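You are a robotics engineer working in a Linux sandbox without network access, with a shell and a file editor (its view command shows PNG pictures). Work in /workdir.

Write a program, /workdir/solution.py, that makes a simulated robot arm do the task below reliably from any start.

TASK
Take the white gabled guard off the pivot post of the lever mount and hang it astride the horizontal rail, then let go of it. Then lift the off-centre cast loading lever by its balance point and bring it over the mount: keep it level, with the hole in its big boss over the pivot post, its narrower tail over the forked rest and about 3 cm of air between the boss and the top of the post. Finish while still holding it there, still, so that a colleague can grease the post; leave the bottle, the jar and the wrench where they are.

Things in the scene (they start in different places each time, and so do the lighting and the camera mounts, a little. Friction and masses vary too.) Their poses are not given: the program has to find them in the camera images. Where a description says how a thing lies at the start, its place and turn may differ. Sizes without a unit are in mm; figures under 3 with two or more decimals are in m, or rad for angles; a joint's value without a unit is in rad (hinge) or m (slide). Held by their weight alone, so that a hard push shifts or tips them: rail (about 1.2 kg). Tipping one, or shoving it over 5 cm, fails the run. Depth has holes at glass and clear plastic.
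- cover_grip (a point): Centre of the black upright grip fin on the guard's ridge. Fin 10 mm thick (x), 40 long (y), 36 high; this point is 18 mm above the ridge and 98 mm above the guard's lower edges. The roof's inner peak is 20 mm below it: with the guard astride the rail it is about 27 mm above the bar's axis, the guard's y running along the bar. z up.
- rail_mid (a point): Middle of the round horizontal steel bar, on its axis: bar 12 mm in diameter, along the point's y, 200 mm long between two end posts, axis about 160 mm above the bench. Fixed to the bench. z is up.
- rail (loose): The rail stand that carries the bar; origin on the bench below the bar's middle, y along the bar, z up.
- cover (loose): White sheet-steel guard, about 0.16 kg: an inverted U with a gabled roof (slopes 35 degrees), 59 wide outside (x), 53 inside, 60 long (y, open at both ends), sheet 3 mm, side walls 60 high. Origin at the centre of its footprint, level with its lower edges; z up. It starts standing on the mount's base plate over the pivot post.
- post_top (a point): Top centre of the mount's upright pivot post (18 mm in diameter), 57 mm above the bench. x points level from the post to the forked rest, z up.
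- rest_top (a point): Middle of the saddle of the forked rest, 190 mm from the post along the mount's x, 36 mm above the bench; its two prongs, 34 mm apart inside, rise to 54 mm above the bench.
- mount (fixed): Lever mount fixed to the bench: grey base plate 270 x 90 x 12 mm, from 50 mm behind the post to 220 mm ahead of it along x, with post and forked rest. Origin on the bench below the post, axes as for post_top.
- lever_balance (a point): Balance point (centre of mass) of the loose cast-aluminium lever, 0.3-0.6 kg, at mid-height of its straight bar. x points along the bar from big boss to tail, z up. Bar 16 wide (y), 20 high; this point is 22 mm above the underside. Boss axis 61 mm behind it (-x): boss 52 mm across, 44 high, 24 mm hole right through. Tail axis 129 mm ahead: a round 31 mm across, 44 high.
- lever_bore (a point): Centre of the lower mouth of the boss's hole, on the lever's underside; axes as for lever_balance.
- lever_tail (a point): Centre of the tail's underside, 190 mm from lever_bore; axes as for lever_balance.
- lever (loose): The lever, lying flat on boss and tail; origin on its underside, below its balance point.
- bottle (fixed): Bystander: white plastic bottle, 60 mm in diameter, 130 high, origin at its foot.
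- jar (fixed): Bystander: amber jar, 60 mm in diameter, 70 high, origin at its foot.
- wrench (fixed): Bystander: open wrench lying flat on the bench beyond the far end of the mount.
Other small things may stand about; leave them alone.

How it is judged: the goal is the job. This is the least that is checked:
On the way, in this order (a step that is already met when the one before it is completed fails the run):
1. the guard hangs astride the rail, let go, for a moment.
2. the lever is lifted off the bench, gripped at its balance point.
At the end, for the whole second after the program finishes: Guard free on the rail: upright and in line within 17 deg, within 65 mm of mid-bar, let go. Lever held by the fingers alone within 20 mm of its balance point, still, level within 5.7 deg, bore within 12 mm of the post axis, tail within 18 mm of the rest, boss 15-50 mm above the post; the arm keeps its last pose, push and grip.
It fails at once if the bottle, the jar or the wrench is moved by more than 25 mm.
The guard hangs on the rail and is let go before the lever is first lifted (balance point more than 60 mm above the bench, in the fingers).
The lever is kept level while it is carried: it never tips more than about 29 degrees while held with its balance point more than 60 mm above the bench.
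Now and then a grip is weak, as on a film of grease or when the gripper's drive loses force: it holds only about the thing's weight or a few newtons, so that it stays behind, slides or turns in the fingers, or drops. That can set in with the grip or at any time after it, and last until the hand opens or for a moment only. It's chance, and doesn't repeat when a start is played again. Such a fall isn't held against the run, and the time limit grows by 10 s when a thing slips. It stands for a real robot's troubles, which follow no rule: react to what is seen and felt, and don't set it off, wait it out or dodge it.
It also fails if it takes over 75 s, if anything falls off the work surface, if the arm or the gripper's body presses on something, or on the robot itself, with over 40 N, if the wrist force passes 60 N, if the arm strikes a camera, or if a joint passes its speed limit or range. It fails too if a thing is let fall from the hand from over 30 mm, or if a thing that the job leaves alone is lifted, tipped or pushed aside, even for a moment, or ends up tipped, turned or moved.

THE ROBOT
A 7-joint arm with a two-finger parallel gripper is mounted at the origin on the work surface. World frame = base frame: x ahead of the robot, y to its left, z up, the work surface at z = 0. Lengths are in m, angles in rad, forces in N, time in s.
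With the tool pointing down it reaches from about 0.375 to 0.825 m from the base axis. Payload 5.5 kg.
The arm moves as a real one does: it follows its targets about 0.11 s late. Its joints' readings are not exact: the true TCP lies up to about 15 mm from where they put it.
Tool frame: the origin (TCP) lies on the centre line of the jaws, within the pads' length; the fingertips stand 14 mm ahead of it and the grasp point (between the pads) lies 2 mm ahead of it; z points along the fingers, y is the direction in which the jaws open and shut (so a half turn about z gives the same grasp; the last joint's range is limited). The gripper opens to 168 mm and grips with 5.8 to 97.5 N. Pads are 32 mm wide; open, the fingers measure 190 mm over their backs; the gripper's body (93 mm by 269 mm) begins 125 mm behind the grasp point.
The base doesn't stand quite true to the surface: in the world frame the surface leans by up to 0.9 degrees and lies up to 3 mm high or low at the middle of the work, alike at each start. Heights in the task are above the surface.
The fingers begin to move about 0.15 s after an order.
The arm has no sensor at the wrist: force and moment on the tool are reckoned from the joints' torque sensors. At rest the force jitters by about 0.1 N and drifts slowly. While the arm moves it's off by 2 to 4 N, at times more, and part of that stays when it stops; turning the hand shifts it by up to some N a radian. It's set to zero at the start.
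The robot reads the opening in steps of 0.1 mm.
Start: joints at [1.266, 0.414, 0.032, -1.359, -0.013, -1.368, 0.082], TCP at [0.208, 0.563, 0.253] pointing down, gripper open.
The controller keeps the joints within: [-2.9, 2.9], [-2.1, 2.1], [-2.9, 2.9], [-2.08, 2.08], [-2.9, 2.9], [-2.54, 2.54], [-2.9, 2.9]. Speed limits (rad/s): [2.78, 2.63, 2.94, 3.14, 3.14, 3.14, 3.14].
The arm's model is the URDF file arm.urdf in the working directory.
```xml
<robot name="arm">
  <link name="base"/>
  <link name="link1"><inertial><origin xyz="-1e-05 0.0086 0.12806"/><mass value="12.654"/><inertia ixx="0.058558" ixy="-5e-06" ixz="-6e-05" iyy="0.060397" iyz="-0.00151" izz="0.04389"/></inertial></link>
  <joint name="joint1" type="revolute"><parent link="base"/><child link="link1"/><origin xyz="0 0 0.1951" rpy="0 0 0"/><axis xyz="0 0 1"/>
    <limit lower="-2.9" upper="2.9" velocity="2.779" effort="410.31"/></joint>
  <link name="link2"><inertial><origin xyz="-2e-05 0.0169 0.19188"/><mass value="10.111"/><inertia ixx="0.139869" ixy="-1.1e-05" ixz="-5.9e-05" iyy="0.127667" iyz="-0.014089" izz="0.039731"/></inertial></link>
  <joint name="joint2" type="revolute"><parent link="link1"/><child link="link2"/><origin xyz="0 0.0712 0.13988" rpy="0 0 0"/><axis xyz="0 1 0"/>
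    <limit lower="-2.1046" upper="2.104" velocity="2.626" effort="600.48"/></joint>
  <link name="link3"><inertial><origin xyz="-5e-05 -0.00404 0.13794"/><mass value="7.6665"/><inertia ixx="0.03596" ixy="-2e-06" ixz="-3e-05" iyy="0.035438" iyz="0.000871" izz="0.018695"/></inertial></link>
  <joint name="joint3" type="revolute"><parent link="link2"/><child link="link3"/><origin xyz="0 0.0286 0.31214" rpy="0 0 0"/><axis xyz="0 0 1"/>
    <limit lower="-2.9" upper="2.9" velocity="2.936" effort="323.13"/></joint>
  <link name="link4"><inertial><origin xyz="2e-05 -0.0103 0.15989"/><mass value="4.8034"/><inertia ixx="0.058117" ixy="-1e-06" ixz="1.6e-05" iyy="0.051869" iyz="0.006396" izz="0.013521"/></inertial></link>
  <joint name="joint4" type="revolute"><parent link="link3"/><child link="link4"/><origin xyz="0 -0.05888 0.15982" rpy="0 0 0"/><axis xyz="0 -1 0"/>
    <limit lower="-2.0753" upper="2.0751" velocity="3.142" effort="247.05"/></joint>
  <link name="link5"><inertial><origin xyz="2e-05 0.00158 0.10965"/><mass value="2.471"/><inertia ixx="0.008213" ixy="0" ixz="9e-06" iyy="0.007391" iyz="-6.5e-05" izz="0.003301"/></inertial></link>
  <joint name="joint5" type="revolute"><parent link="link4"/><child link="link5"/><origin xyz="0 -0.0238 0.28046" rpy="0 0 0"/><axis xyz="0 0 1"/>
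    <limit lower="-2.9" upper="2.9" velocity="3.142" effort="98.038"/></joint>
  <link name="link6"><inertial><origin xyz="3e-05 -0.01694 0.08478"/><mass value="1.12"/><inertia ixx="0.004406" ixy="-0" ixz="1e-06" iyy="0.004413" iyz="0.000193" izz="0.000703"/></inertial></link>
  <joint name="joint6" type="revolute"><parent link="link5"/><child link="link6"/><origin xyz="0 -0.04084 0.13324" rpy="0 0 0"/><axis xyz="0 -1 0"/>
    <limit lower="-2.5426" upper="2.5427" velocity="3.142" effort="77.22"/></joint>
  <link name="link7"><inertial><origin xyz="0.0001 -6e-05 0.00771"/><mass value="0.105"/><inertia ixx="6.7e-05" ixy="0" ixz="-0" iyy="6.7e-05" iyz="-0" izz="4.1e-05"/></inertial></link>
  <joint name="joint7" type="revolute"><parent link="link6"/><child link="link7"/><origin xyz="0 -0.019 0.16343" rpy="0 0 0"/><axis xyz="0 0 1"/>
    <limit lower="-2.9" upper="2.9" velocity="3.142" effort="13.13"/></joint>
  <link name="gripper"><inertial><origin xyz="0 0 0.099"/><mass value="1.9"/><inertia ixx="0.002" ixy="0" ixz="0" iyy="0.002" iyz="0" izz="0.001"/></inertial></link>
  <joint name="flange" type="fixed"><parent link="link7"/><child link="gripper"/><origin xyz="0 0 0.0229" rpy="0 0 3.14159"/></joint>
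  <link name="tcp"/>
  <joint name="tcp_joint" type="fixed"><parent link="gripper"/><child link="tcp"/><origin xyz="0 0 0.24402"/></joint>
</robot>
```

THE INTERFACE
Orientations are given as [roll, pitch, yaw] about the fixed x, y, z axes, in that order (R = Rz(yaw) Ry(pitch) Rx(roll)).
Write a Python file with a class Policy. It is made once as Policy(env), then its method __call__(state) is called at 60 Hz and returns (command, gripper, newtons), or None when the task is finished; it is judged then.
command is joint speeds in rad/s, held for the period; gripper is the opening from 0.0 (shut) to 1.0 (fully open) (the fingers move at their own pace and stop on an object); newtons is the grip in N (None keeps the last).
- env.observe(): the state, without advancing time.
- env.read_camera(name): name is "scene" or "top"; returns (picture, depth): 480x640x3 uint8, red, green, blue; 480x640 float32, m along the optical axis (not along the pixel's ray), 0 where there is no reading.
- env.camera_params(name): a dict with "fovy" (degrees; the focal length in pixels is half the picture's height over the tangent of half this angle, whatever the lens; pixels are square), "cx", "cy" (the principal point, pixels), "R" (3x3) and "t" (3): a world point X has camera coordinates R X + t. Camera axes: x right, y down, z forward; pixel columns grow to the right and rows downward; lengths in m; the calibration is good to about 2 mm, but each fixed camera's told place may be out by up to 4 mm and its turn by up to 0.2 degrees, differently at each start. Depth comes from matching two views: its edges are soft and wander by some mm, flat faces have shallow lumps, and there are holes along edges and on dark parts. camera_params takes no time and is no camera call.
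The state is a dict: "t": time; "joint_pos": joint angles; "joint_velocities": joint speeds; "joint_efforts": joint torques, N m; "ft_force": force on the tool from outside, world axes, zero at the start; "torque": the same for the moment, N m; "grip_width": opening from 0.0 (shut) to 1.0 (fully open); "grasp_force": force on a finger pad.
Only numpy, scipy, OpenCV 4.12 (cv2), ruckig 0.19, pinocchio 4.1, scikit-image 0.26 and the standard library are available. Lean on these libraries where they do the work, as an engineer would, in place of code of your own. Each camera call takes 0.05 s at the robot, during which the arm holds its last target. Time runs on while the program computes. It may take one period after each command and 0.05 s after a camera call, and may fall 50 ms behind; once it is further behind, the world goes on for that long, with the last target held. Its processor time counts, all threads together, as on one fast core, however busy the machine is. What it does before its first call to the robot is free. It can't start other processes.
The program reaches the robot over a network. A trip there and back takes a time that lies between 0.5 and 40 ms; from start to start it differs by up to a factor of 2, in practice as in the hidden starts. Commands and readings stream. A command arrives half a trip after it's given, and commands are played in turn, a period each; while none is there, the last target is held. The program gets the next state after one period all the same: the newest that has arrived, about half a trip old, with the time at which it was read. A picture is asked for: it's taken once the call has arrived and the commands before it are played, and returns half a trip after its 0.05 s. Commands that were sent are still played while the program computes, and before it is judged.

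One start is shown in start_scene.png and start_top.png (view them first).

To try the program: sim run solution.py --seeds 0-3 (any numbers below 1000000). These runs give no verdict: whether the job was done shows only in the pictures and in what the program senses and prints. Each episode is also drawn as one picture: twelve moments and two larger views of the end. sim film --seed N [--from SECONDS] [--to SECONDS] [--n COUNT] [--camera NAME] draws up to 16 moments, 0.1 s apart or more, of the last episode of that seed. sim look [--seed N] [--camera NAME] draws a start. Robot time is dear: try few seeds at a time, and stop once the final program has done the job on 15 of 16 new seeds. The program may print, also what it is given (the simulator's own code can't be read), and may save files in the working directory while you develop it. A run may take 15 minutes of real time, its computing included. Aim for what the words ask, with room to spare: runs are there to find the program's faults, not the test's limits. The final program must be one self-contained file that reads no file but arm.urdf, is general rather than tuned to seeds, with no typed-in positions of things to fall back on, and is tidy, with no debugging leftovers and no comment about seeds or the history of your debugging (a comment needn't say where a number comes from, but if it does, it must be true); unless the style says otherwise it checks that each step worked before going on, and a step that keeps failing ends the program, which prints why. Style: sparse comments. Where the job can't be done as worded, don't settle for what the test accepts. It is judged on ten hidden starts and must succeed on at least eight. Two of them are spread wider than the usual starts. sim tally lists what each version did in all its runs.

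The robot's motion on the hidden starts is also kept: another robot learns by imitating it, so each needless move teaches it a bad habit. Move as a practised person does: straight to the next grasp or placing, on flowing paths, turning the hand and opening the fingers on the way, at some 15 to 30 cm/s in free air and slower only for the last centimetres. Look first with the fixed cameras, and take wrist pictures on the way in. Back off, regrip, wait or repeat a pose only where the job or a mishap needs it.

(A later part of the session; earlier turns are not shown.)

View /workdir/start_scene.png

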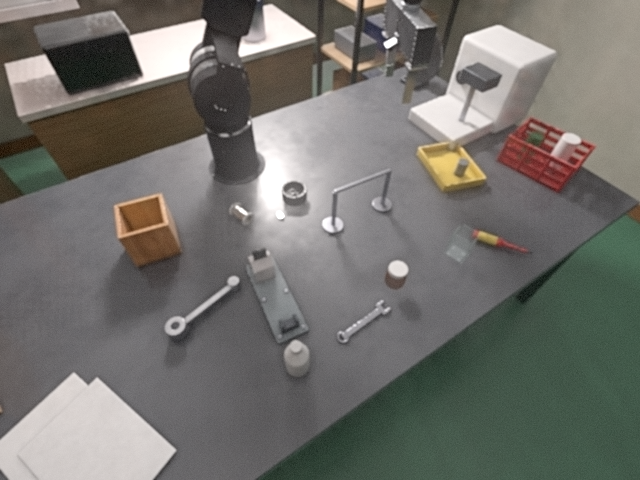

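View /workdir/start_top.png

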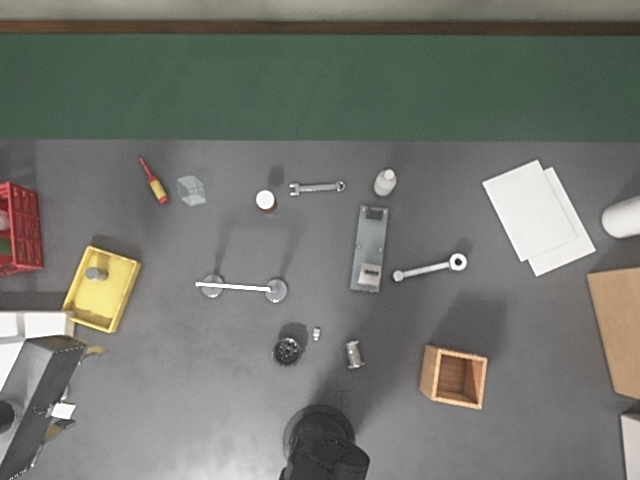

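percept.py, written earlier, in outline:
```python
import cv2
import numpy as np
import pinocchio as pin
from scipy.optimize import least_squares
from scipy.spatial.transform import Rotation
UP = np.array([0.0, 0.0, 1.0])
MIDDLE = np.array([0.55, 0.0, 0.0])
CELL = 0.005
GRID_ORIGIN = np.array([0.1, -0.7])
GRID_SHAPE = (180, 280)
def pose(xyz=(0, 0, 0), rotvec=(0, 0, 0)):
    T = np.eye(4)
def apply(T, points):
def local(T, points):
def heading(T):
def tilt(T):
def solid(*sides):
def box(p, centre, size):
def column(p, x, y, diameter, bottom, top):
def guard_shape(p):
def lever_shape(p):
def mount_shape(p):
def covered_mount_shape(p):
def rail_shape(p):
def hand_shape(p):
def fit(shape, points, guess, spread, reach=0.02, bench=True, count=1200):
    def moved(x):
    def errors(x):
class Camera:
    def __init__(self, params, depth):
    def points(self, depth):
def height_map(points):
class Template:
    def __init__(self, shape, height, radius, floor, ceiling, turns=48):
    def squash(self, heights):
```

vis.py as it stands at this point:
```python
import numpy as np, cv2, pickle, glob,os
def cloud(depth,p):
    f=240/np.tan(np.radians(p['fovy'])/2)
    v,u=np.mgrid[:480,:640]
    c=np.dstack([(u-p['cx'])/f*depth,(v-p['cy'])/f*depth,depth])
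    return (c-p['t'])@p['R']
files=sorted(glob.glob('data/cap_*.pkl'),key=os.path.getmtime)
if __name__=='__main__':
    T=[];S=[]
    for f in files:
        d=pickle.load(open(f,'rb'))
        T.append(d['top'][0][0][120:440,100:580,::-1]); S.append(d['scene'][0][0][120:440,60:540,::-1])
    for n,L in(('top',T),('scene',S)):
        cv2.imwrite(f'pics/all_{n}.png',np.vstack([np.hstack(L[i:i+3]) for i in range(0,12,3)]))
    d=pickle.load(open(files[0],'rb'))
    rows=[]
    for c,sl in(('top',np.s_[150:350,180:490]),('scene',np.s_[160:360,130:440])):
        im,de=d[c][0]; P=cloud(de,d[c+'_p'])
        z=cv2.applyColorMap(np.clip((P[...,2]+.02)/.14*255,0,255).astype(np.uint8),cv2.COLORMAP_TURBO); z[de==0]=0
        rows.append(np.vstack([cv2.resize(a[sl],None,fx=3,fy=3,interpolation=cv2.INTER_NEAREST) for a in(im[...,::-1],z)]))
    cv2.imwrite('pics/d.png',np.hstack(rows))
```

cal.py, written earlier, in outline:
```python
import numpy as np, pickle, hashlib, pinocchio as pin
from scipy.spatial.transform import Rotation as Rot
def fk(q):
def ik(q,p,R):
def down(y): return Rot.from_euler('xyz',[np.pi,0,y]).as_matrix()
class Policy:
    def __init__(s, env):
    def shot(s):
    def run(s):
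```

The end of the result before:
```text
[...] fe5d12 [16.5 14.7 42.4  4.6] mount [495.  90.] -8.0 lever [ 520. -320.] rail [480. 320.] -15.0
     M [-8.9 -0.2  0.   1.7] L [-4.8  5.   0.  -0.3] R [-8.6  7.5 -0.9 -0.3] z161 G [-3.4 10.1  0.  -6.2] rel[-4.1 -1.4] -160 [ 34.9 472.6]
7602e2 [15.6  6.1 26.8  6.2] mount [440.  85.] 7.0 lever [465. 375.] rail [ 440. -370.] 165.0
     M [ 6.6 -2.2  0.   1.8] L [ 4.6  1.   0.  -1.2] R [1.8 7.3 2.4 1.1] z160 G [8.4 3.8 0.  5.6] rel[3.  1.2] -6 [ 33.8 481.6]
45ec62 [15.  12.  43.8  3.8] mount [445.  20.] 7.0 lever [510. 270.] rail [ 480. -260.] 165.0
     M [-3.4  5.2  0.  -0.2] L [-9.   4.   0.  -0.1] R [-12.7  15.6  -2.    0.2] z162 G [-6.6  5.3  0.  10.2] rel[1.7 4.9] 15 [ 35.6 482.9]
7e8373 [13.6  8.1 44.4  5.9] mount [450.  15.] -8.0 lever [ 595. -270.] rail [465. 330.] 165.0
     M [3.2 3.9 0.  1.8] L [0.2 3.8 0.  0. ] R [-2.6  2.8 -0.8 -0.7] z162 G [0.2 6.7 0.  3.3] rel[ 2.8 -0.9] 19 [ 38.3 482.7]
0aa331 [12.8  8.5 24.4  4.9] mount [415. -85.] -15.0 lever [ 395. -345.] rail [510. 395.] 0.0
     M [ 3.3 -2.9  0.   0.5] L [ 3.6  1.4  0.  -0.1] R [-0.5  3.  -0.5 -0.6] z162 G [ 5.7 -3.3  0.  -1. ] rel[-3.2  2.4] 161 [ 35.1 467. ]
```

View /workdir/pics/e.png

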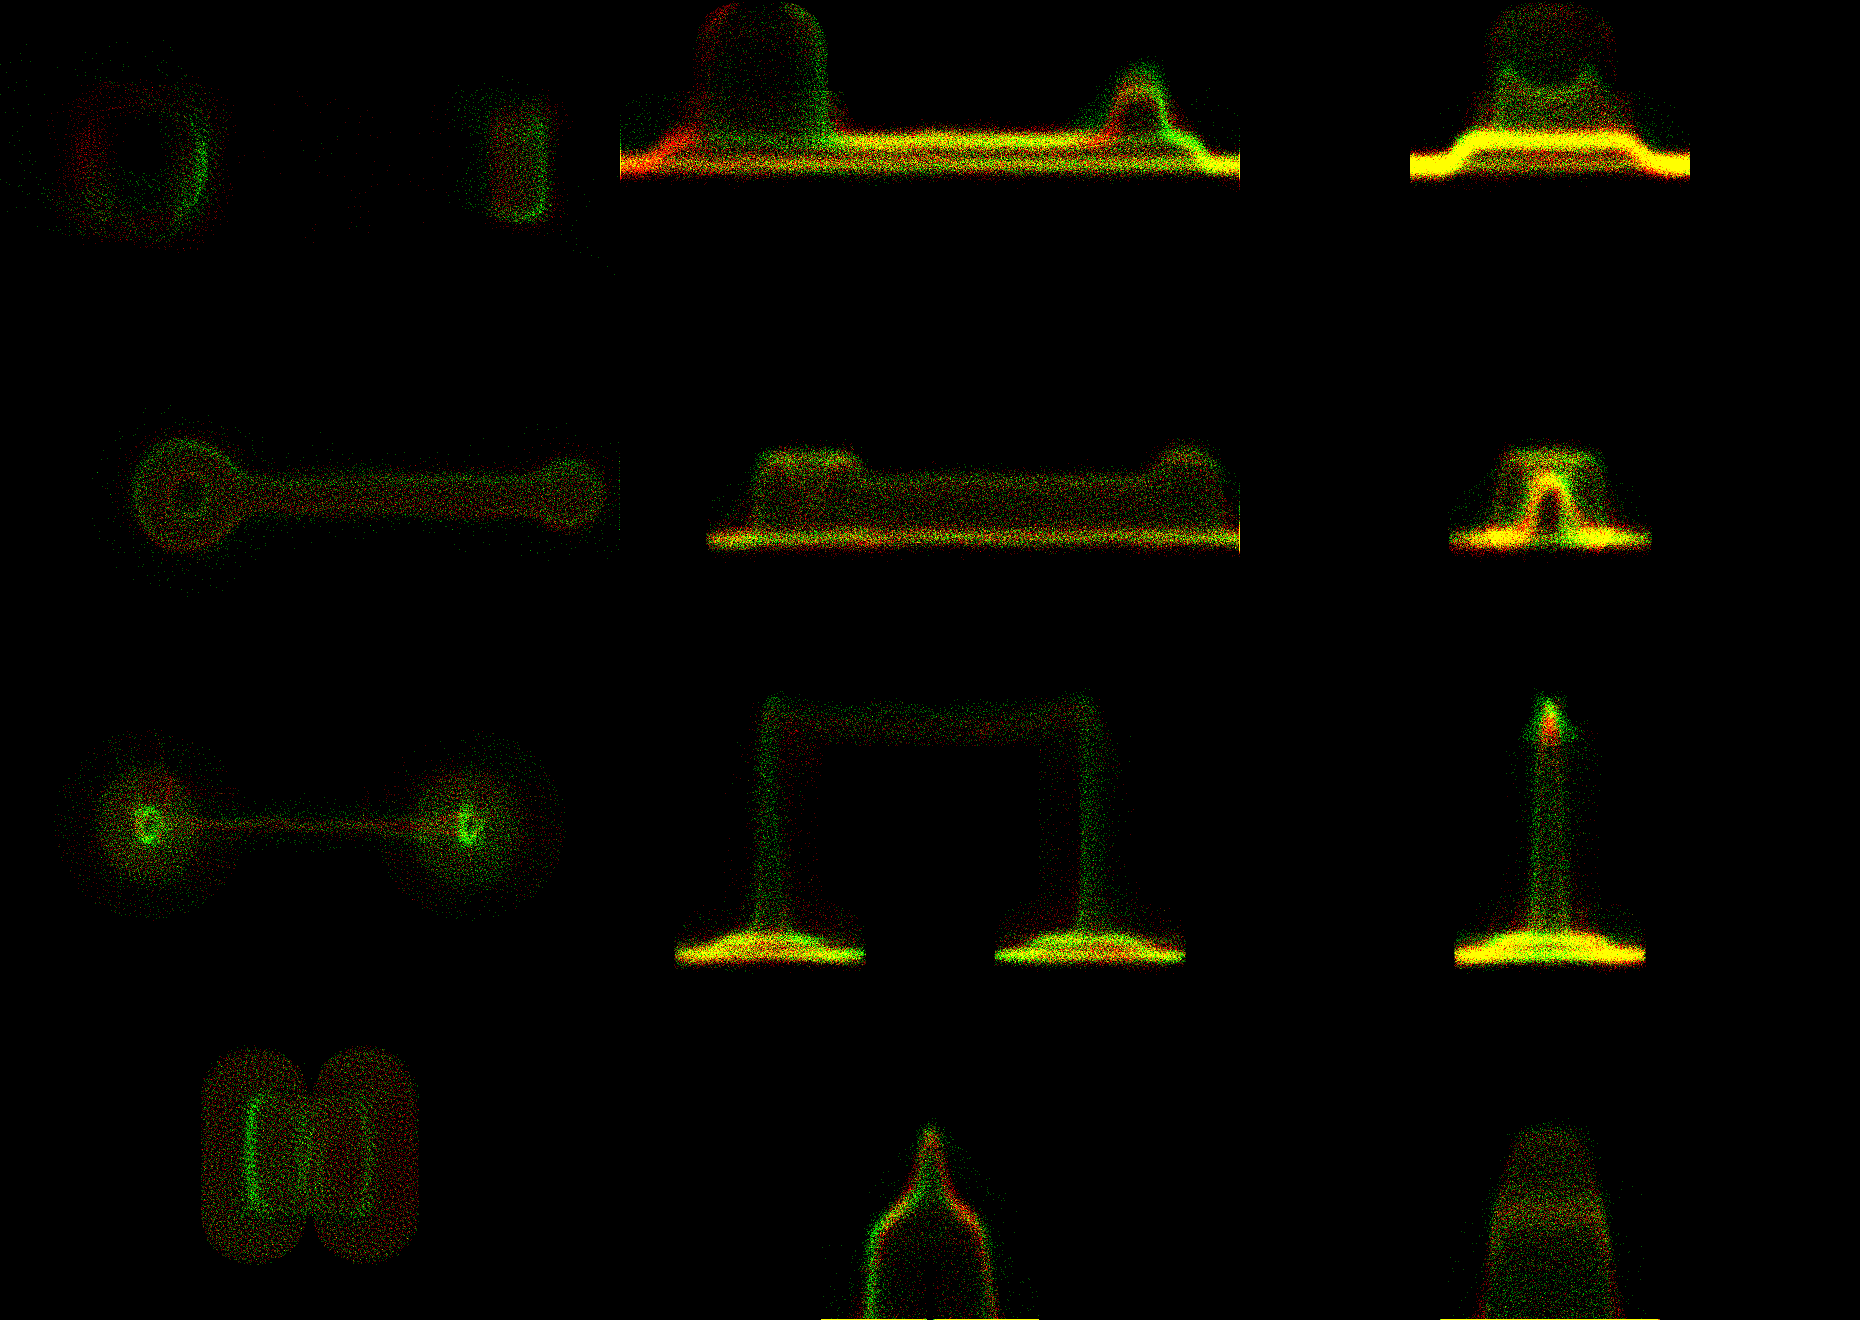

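```bash
cd /workdir; cat > a4.py <<'E'
from percept import *
import percept
from vis import files
from cal import fk
import pickle,time
TM=Template(covered_mount_shape,0,.24,.003,.025);TL=Template(lever_shape,.022,.16,.01,.06)
FL=(.02,.02,0,0,0,.2)
np.set_printoptions(precision=1,suppress=True,linewidth=190)
S={}
Hs=[]
for f in files:
    d=pickle.load(open(f,'rb'))
    C={c:Camera(d[c+'_p'],d[c][0][1]) for c in('top','scene')}
    H=height_map(np.vstack([C[c].points(d[c][0][1]) for c in C])); Hs.append(H[::-1,::-1])
    m,cm=TM.find(H);l,cl=TL.find(H)
    for k,sh,T0 in(('M',mount_shape,m),('L',lever_shape,l)):
        for c in C:
            v=[]
            for i in range(3):
                T=fit(sh,C[c].points(d[c][i][1]),T0,FL,count=3000); v.append(np.r_[T[:2,3]*1e3,np.degrees(heading(np.linalg.inv(T0)@T))])
            S.setdefault((k,c),[]).append(np.var(v,0,ddof=1))
for k in S: print(k,np.sqrt(np.mean(S[k],0)))
im=np.vstack([np.hstack(Hs[i:i+3]) for i in range(0,12,3)])
cv2.imwrite('pics/d.png',cv2.resize(cv2.applyColorMap(np.clip(im/.2*255,0,255).astype(np.uint8),cv2.COLORMAP_TURBO),None,fx=2,fy=2,interpolation=0))
# hand
obs=[]
for name in('4e0cbc','1338c4','5bc69b'):
    sh,log=pickle.load(open(f'data/cal_{name}.pkl','rb'))
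    C=Camera(sh[0]['scene_p'],sh[0]['scene'][0][1]); B=pose(MIDDLE,-C.lean)@pose(-MIDDLE)
    for d in sh:
        p,R=fk(d['state']['joint_pos']); T=np.eye(4);T[:3,:3]=R;T[:3,3]=p; T=B@T
        for i in range(2):
            P=C.points(d['scene'][i][1]); q=local(T,P); P=P[(q[:,2]<-.15)&(q[:,2]>-.33)&(hand_shape(q)<.025)]
            obs.append((name,T,P))
def allfit(sp): return [fit(hand_shape,P,T@pose(),sp,bench=False) for n,T,P in obs]
for w in(.05,.054,.058,.062):
  for L in (.265,.269,.273):
   for r in (.028,.03,.032):
    percept.BODY[:]=[w,L,.244,r]
    Ts=allfit((.01,.01,.01,0,0,0))
    print(w,L,r,round(np.mean([np.minimum(abs(hand_shape(local(T,o[2]))),.005).mean() for T,o in zip(Ts,obs)])*1e3,3),end=' | ')
  print()
pickle.dump(obs,open('data/obs.pkl','wb'))
E
OMP_NUM_THREADS=1 python3 a4.py
```

View /workdir/pics/d.png

```text
('M', 'top') [1.1 1.  0.4]
('M', 'scene') [0.7 0.9 0.4]
('L', 'top') [0.7 0.8 0.7]
('L', 'scene') [0.8 0.9 0.3]
0.05 0.265 0.028 1.728 | 0.05 0.265 0.03 1.906 | 0.05 0.265 0.032 2.109 | 0.05 0.269 0.028 1.707 | 0.05 0.269 0.03 1.83 | 0.05 0.269 0.032 2.0 | 0.05 0.273 0.028 1.736 | 0.05 0.273 0.03 1.799 | 0.05 0.273 0.032 1.917 | 
0.054 0.265 0.028 1.61 | 0.054 0.265 0.03 1.755 | 0.054 0.265 0.032 1.973 | 0.054 0.269 0.028 1.604 | 0.054 0.269 0.03 1.685 | 0.054 0.269 0.032 1.861 | 0.054 0.273 0.028 1.65 | 0.054 0.273 0.03 1.67 | 0.054 0.273 0.032 1.782 | 
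0.058 0.265 0.028 1.583 | 0.058 0.265 0.03 1.659 | 0.058 0.265 0.032 1.845 | 0.058 0.269 0.028 1.59 | 0.058 0.269 0.03 1.603 | 0.058 0.269 0.032 1.741 | 0.058 0.273 0.028 1.648 | 0.058 0.273 0.03 1.606 | 0.058 0.273 0.032 1.677 | 
0.062 0.265 0.028 1.635 | 0.062 0.265 0.03 1.64 | 0.062 0.265 0.032 1.756 | 0.062 0.269 0.028 1.653 | 0.062 0.269 0.03 1.601 | 0.062 0.269 0.032 1.669 | 0.062 0.273 0.028 1.718 | 0.062 0.273 0.03 1.619 | 0.062 0.273 0.032 1.625 |
```

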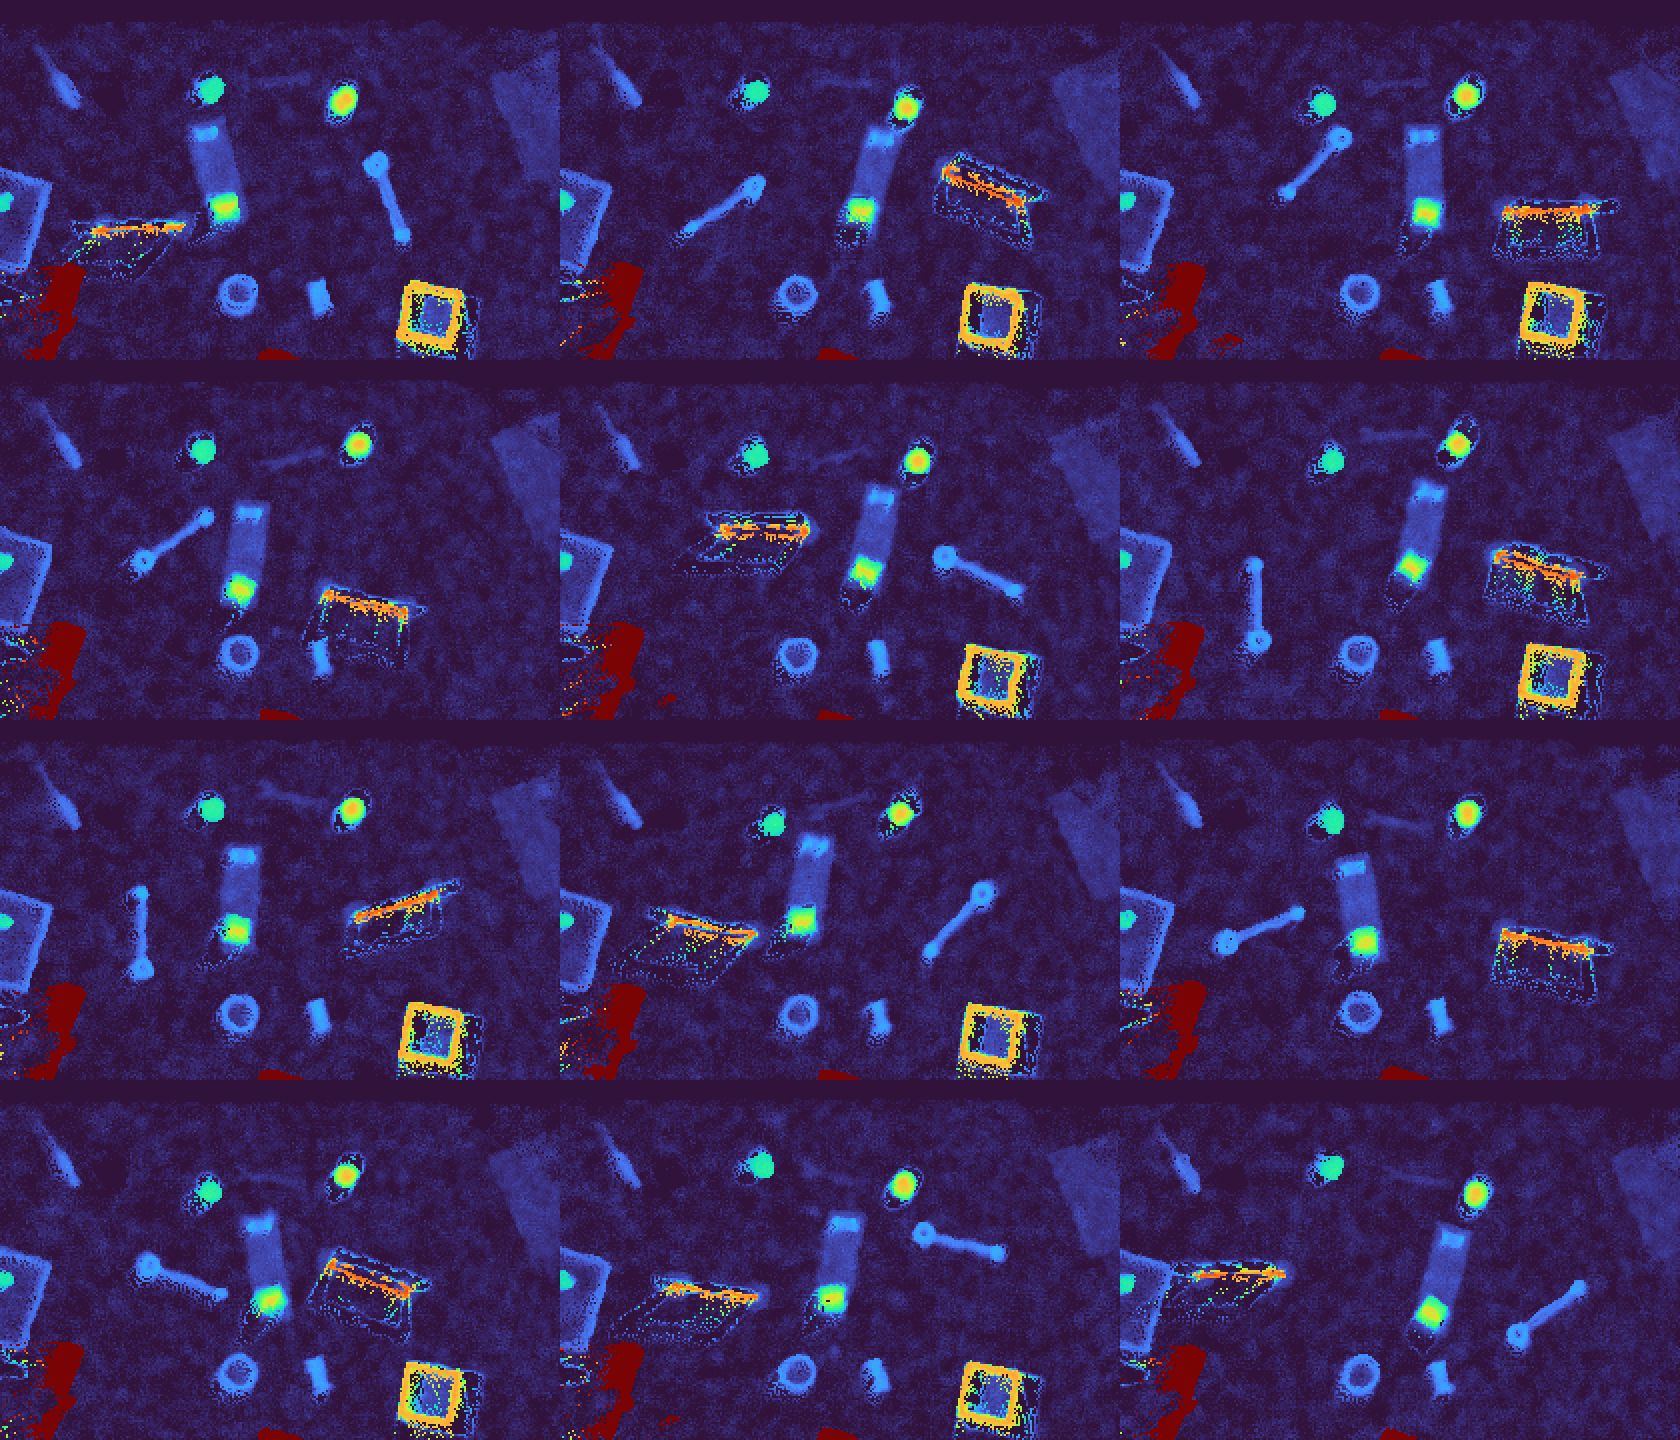

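```bash
cd /workdir; cat > a5.py <<'E'
from percept import *
import percept,pickle
from cal import fk
np.set_printoptions(precision=1,suppress=True,linewidth=190)
percept.BODY[:]=[.058,.269,.244,.029]
obs=pickle.load(open('data/obs.pkl','rb'))
tiles=[]
k=0
def proj(C,X): x=(X-C.origin)@C.R.T@C.K.T; return x[:,:2]/x[:,2:]
def wire(c,s):
    L=[]
    for a in range(3):
        for i in(-1,1):
            for j in(-1,1):
                e=np.zeros((2,3));e[:,a]=(-1,1);e[:,(a+1)%3]=i;e[:,(a+2)%3]=j;L.append(np.array(c)+e*np.array(s)/2)
    return L
for name in('4e0cbc','1338c4','5bc69b'):
    sh,log=pickle.load(open(f'data/cal_{name}.pkl','rb'))
    C=Camera(sh[0]['scene_p'],sh[0]['scene'][0][1])
    for n,d in enumerate(sh):
        out=''
        for i in range(2):
            _,T,P=obs[k];k+=1
            A=fit(hand_shape,P,T,(.01,.01,.01,0,0,0),bench=False); B=fit(hand_shape,P,T,(.01,.01,.01,.02,.02,.02),bench=False)
            out+=f'{(A-T)[:3,3]*1e3} {(B-T)[:3,3]*1e3} {np.degrees(pin.log3(B[:3,:3]@T[:3,:3].T))} | '
        print(name,len(P),out)
        if n:
            w=d['state']['grip_width']*.168; c=proj(C,apply(A,[[0,0,-.11]]))[0].astype(int); s=3
            im=cv2.getRectSubPix(d['scene'][0][0],(150,130),(float(c[0]),float(c[1])))[...,::-1]
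            im=cv2.resize(((im/255.)**.6*255).astype(np.uint8),None,fx=s,fy=s,interpolation=cv2.INTER_CUBIC)
            for e in wire((0,0,-.244+.05),(.058,.269,.1))+wire((0,w/2,0),(.032,0,.028))+wire((0,-w/2,0),(.032,0,.028)):
                uv=(proj(C,apply(A,e))-c+[74.5,64.5]+.5)*s-.5
                for t in np.linspace(0,1,int(np.linalg.norm(uv[0]-uv[1])/5)+2):
                    u,v=(uv[0]*t+uv[1]*(1-t)).round().astype(int)
                    if 0<=u<450 and 0<=v<390: im[v,u]=(0,0,255)
            tiles.append(im)
cv2.imwrite('pics/d.png',np.vstack([np.hstack(tiles[i:i+4]) for i in range(0,12,4)]))
E
OMP_NUM_THREADS=1 python3 a5.py
```

View /workdir/pics/d.png

```text
4e0cbc 1898 [-5.2  9.2  9.9] [-7.  14.9 11.6] [ 1.5  0.8 -1.2] | [-5.2  9.   9.3] [-7.7 10.9 10.6] [ 0.5  0.8 -0.3] | 
4e0cbc 5375 [-1.   6.4  6.8] [-0.3 11.1  6.8] [ 1.3 -0.1 -0.3] | [-1.9  6.   6.5] [-0.4 10.   6.4] [ 1.  -0.3 -0.1] | 
4e0cbc 4734 [-0.6  3.7  7.2] [0.2 5.1 7.1] [ 0.4 -0.2 -0.1] | [-0.2  3.7  7.3] [0.9 5.6 7.2] [ 0.5 -0.3 -0.3] | 
4e0cbc 5831 [1.4 4.  5.8] [3.7 5.7 6. ] [ 0.4 -0.6 -0.1] | [1.4 4.4 6.1] [4.9 5.6 6.3] [ 0.3 -1.   0. ] | 
4e0cbc 8658 [ 1.  -0.1  6. ] [ 4.3 -0.   5.9] [-0.1 -0.8 -0.3] | [ 1.  -0.4  5.8] [3.5 0.  5.8] [ 0.  -0.6 -0.4] | 
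4e0cbc 4738 [1.6 1.1 7.1] [2.3 3.3 6.9] [ 0.5 -0.2 -0.6] | [1.1 1.4 7.1] [2.  3.1 6.9] [ 0.4 -0.2 -0.7] | 
4e0cbc 4788 [0.4 5.3 6.9] [3.2 6.8 6.6] [ 0.4 -0.7 -0.5] | [0.5 5.1 6.4] [3.  6.4 6.1] [ 0.4 -0.7 -0.3] | 
1338c4 1840 [-2.3  0.2  2.2] [-2.2  2.3  2.5] [ 0.7 -0.1  0.7] | [-2.1  1.1  2.9] [-1.  -2.6  2. ] [-0.9 -0.4  1. ] | 
1338c4 5415 [2.8 0.6 2.8] [5.2 4.8 2.7] [ 1.1 -0.5 -0.5] | [2.6 0.5 3.2] [5.9 2.7 3. ] [ 0.5 -0.7 -0.1] | 
1338c4 4723 [4.9 0.1 3.6] [ 5.3 -1.1  3.5] [-0.3 -0.1 -0. ] | [4.7 0.3 3.6] [ 6.9 -1.1  3.2] [-0.4 -0.5 -0.4] | 
1338c4 5550 [6.2 1.3 2.7] [9.6 0.1 2.6] [-0.2 -0.9 -0.2] | [5.9 1.5 3.3] [9.8 1.1 3.3] [-0.  -1.1 -0.2] | 
1338c4 8961 [ 5.5 -3.   3.6] [ 8.1 -2.6  3.5] [ 0.  -0.6 -0.2] | [ 5.8 -2.5  3.7] [ 7.8 -1.6  3.6] [ 0.2 -0.5 -0.3] | 
1338c4 4931 [ 5.5 -2.   4.3] [ 8.  -1.4  3.6] [ 0.1 -0.6 -0.3] | [ 5.3 -1.7  4.1] [ 7.2 -0.8  3.6] [ 0.2 -0.5 -0.3] | 
1338c4 4749 [3.3 0.1 2.8] [5.3 4.8 3.1] [ 1.2 -0.5 -0.6] | [3.3 0.1 2.8] [5.9 2.7 2.7] [ 0.7 -0.7 -0.1] | 
5bc69b 1595 [-4.2  5.8  2.9] [-1.3 12.   3. ] [ 1.9 -0.9  0.5] | [-3.4  6.4  3.1] [-6.1  4.1  4. ] [-0.7  0.8  0. ] | 
5bc69b 5331 [1.2 6.  3.7] [3.9 7.9 3.5] [ 0.5 -0.7 -0.4] | [0.1 5.3 3.3] [1.3 8.7 3.2] [ 0.9 -0.3 -0.6] | 
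5bc69b 4308 [2.9 4.9 3.4] [3.9 3.5 3.2] [-0.4 -0.2 -0.2] | [3.1 4.7 3.3] [5.3 3.6 2.9] [-0.3 -0.5 -0.2] | 
5bc69b 5494 [3.9 5.9 2.6] [5.7 7.1 2.7] [ 0.3 -0.5 -0.3] | [4.3 6.2 2.6] [6.9 6.6 2.6] [ 0.2 -0.7 -0.6] | 
5bc69b 8056 [3.5 2.5 2.5] [5.6 3.6 2.5] [ 0.2 -0.5 -0.1] | [3.3 2.3 2.6] [5.4 3.7 2.5] [ 0.3 -0.5 -0.1] | 
5bc69b 4586 [3.9 3.8 3.8] [5.2 3.5 3.4] [-0.1 -0.3 -0.3] | [3.4 3.3 4.1] [6.1 1.6 3.2] [-0.4 -0.6  0.2] | 
5bc69b 4442 [0.8 5.3 3.4] [2.2 8.2 3.5] [ 0.7 -0.4 -0.5] | [1.7 5.1 3.1] [2.7 9.8 3.5] [ 1.2 -0.4 -0.3] |
```

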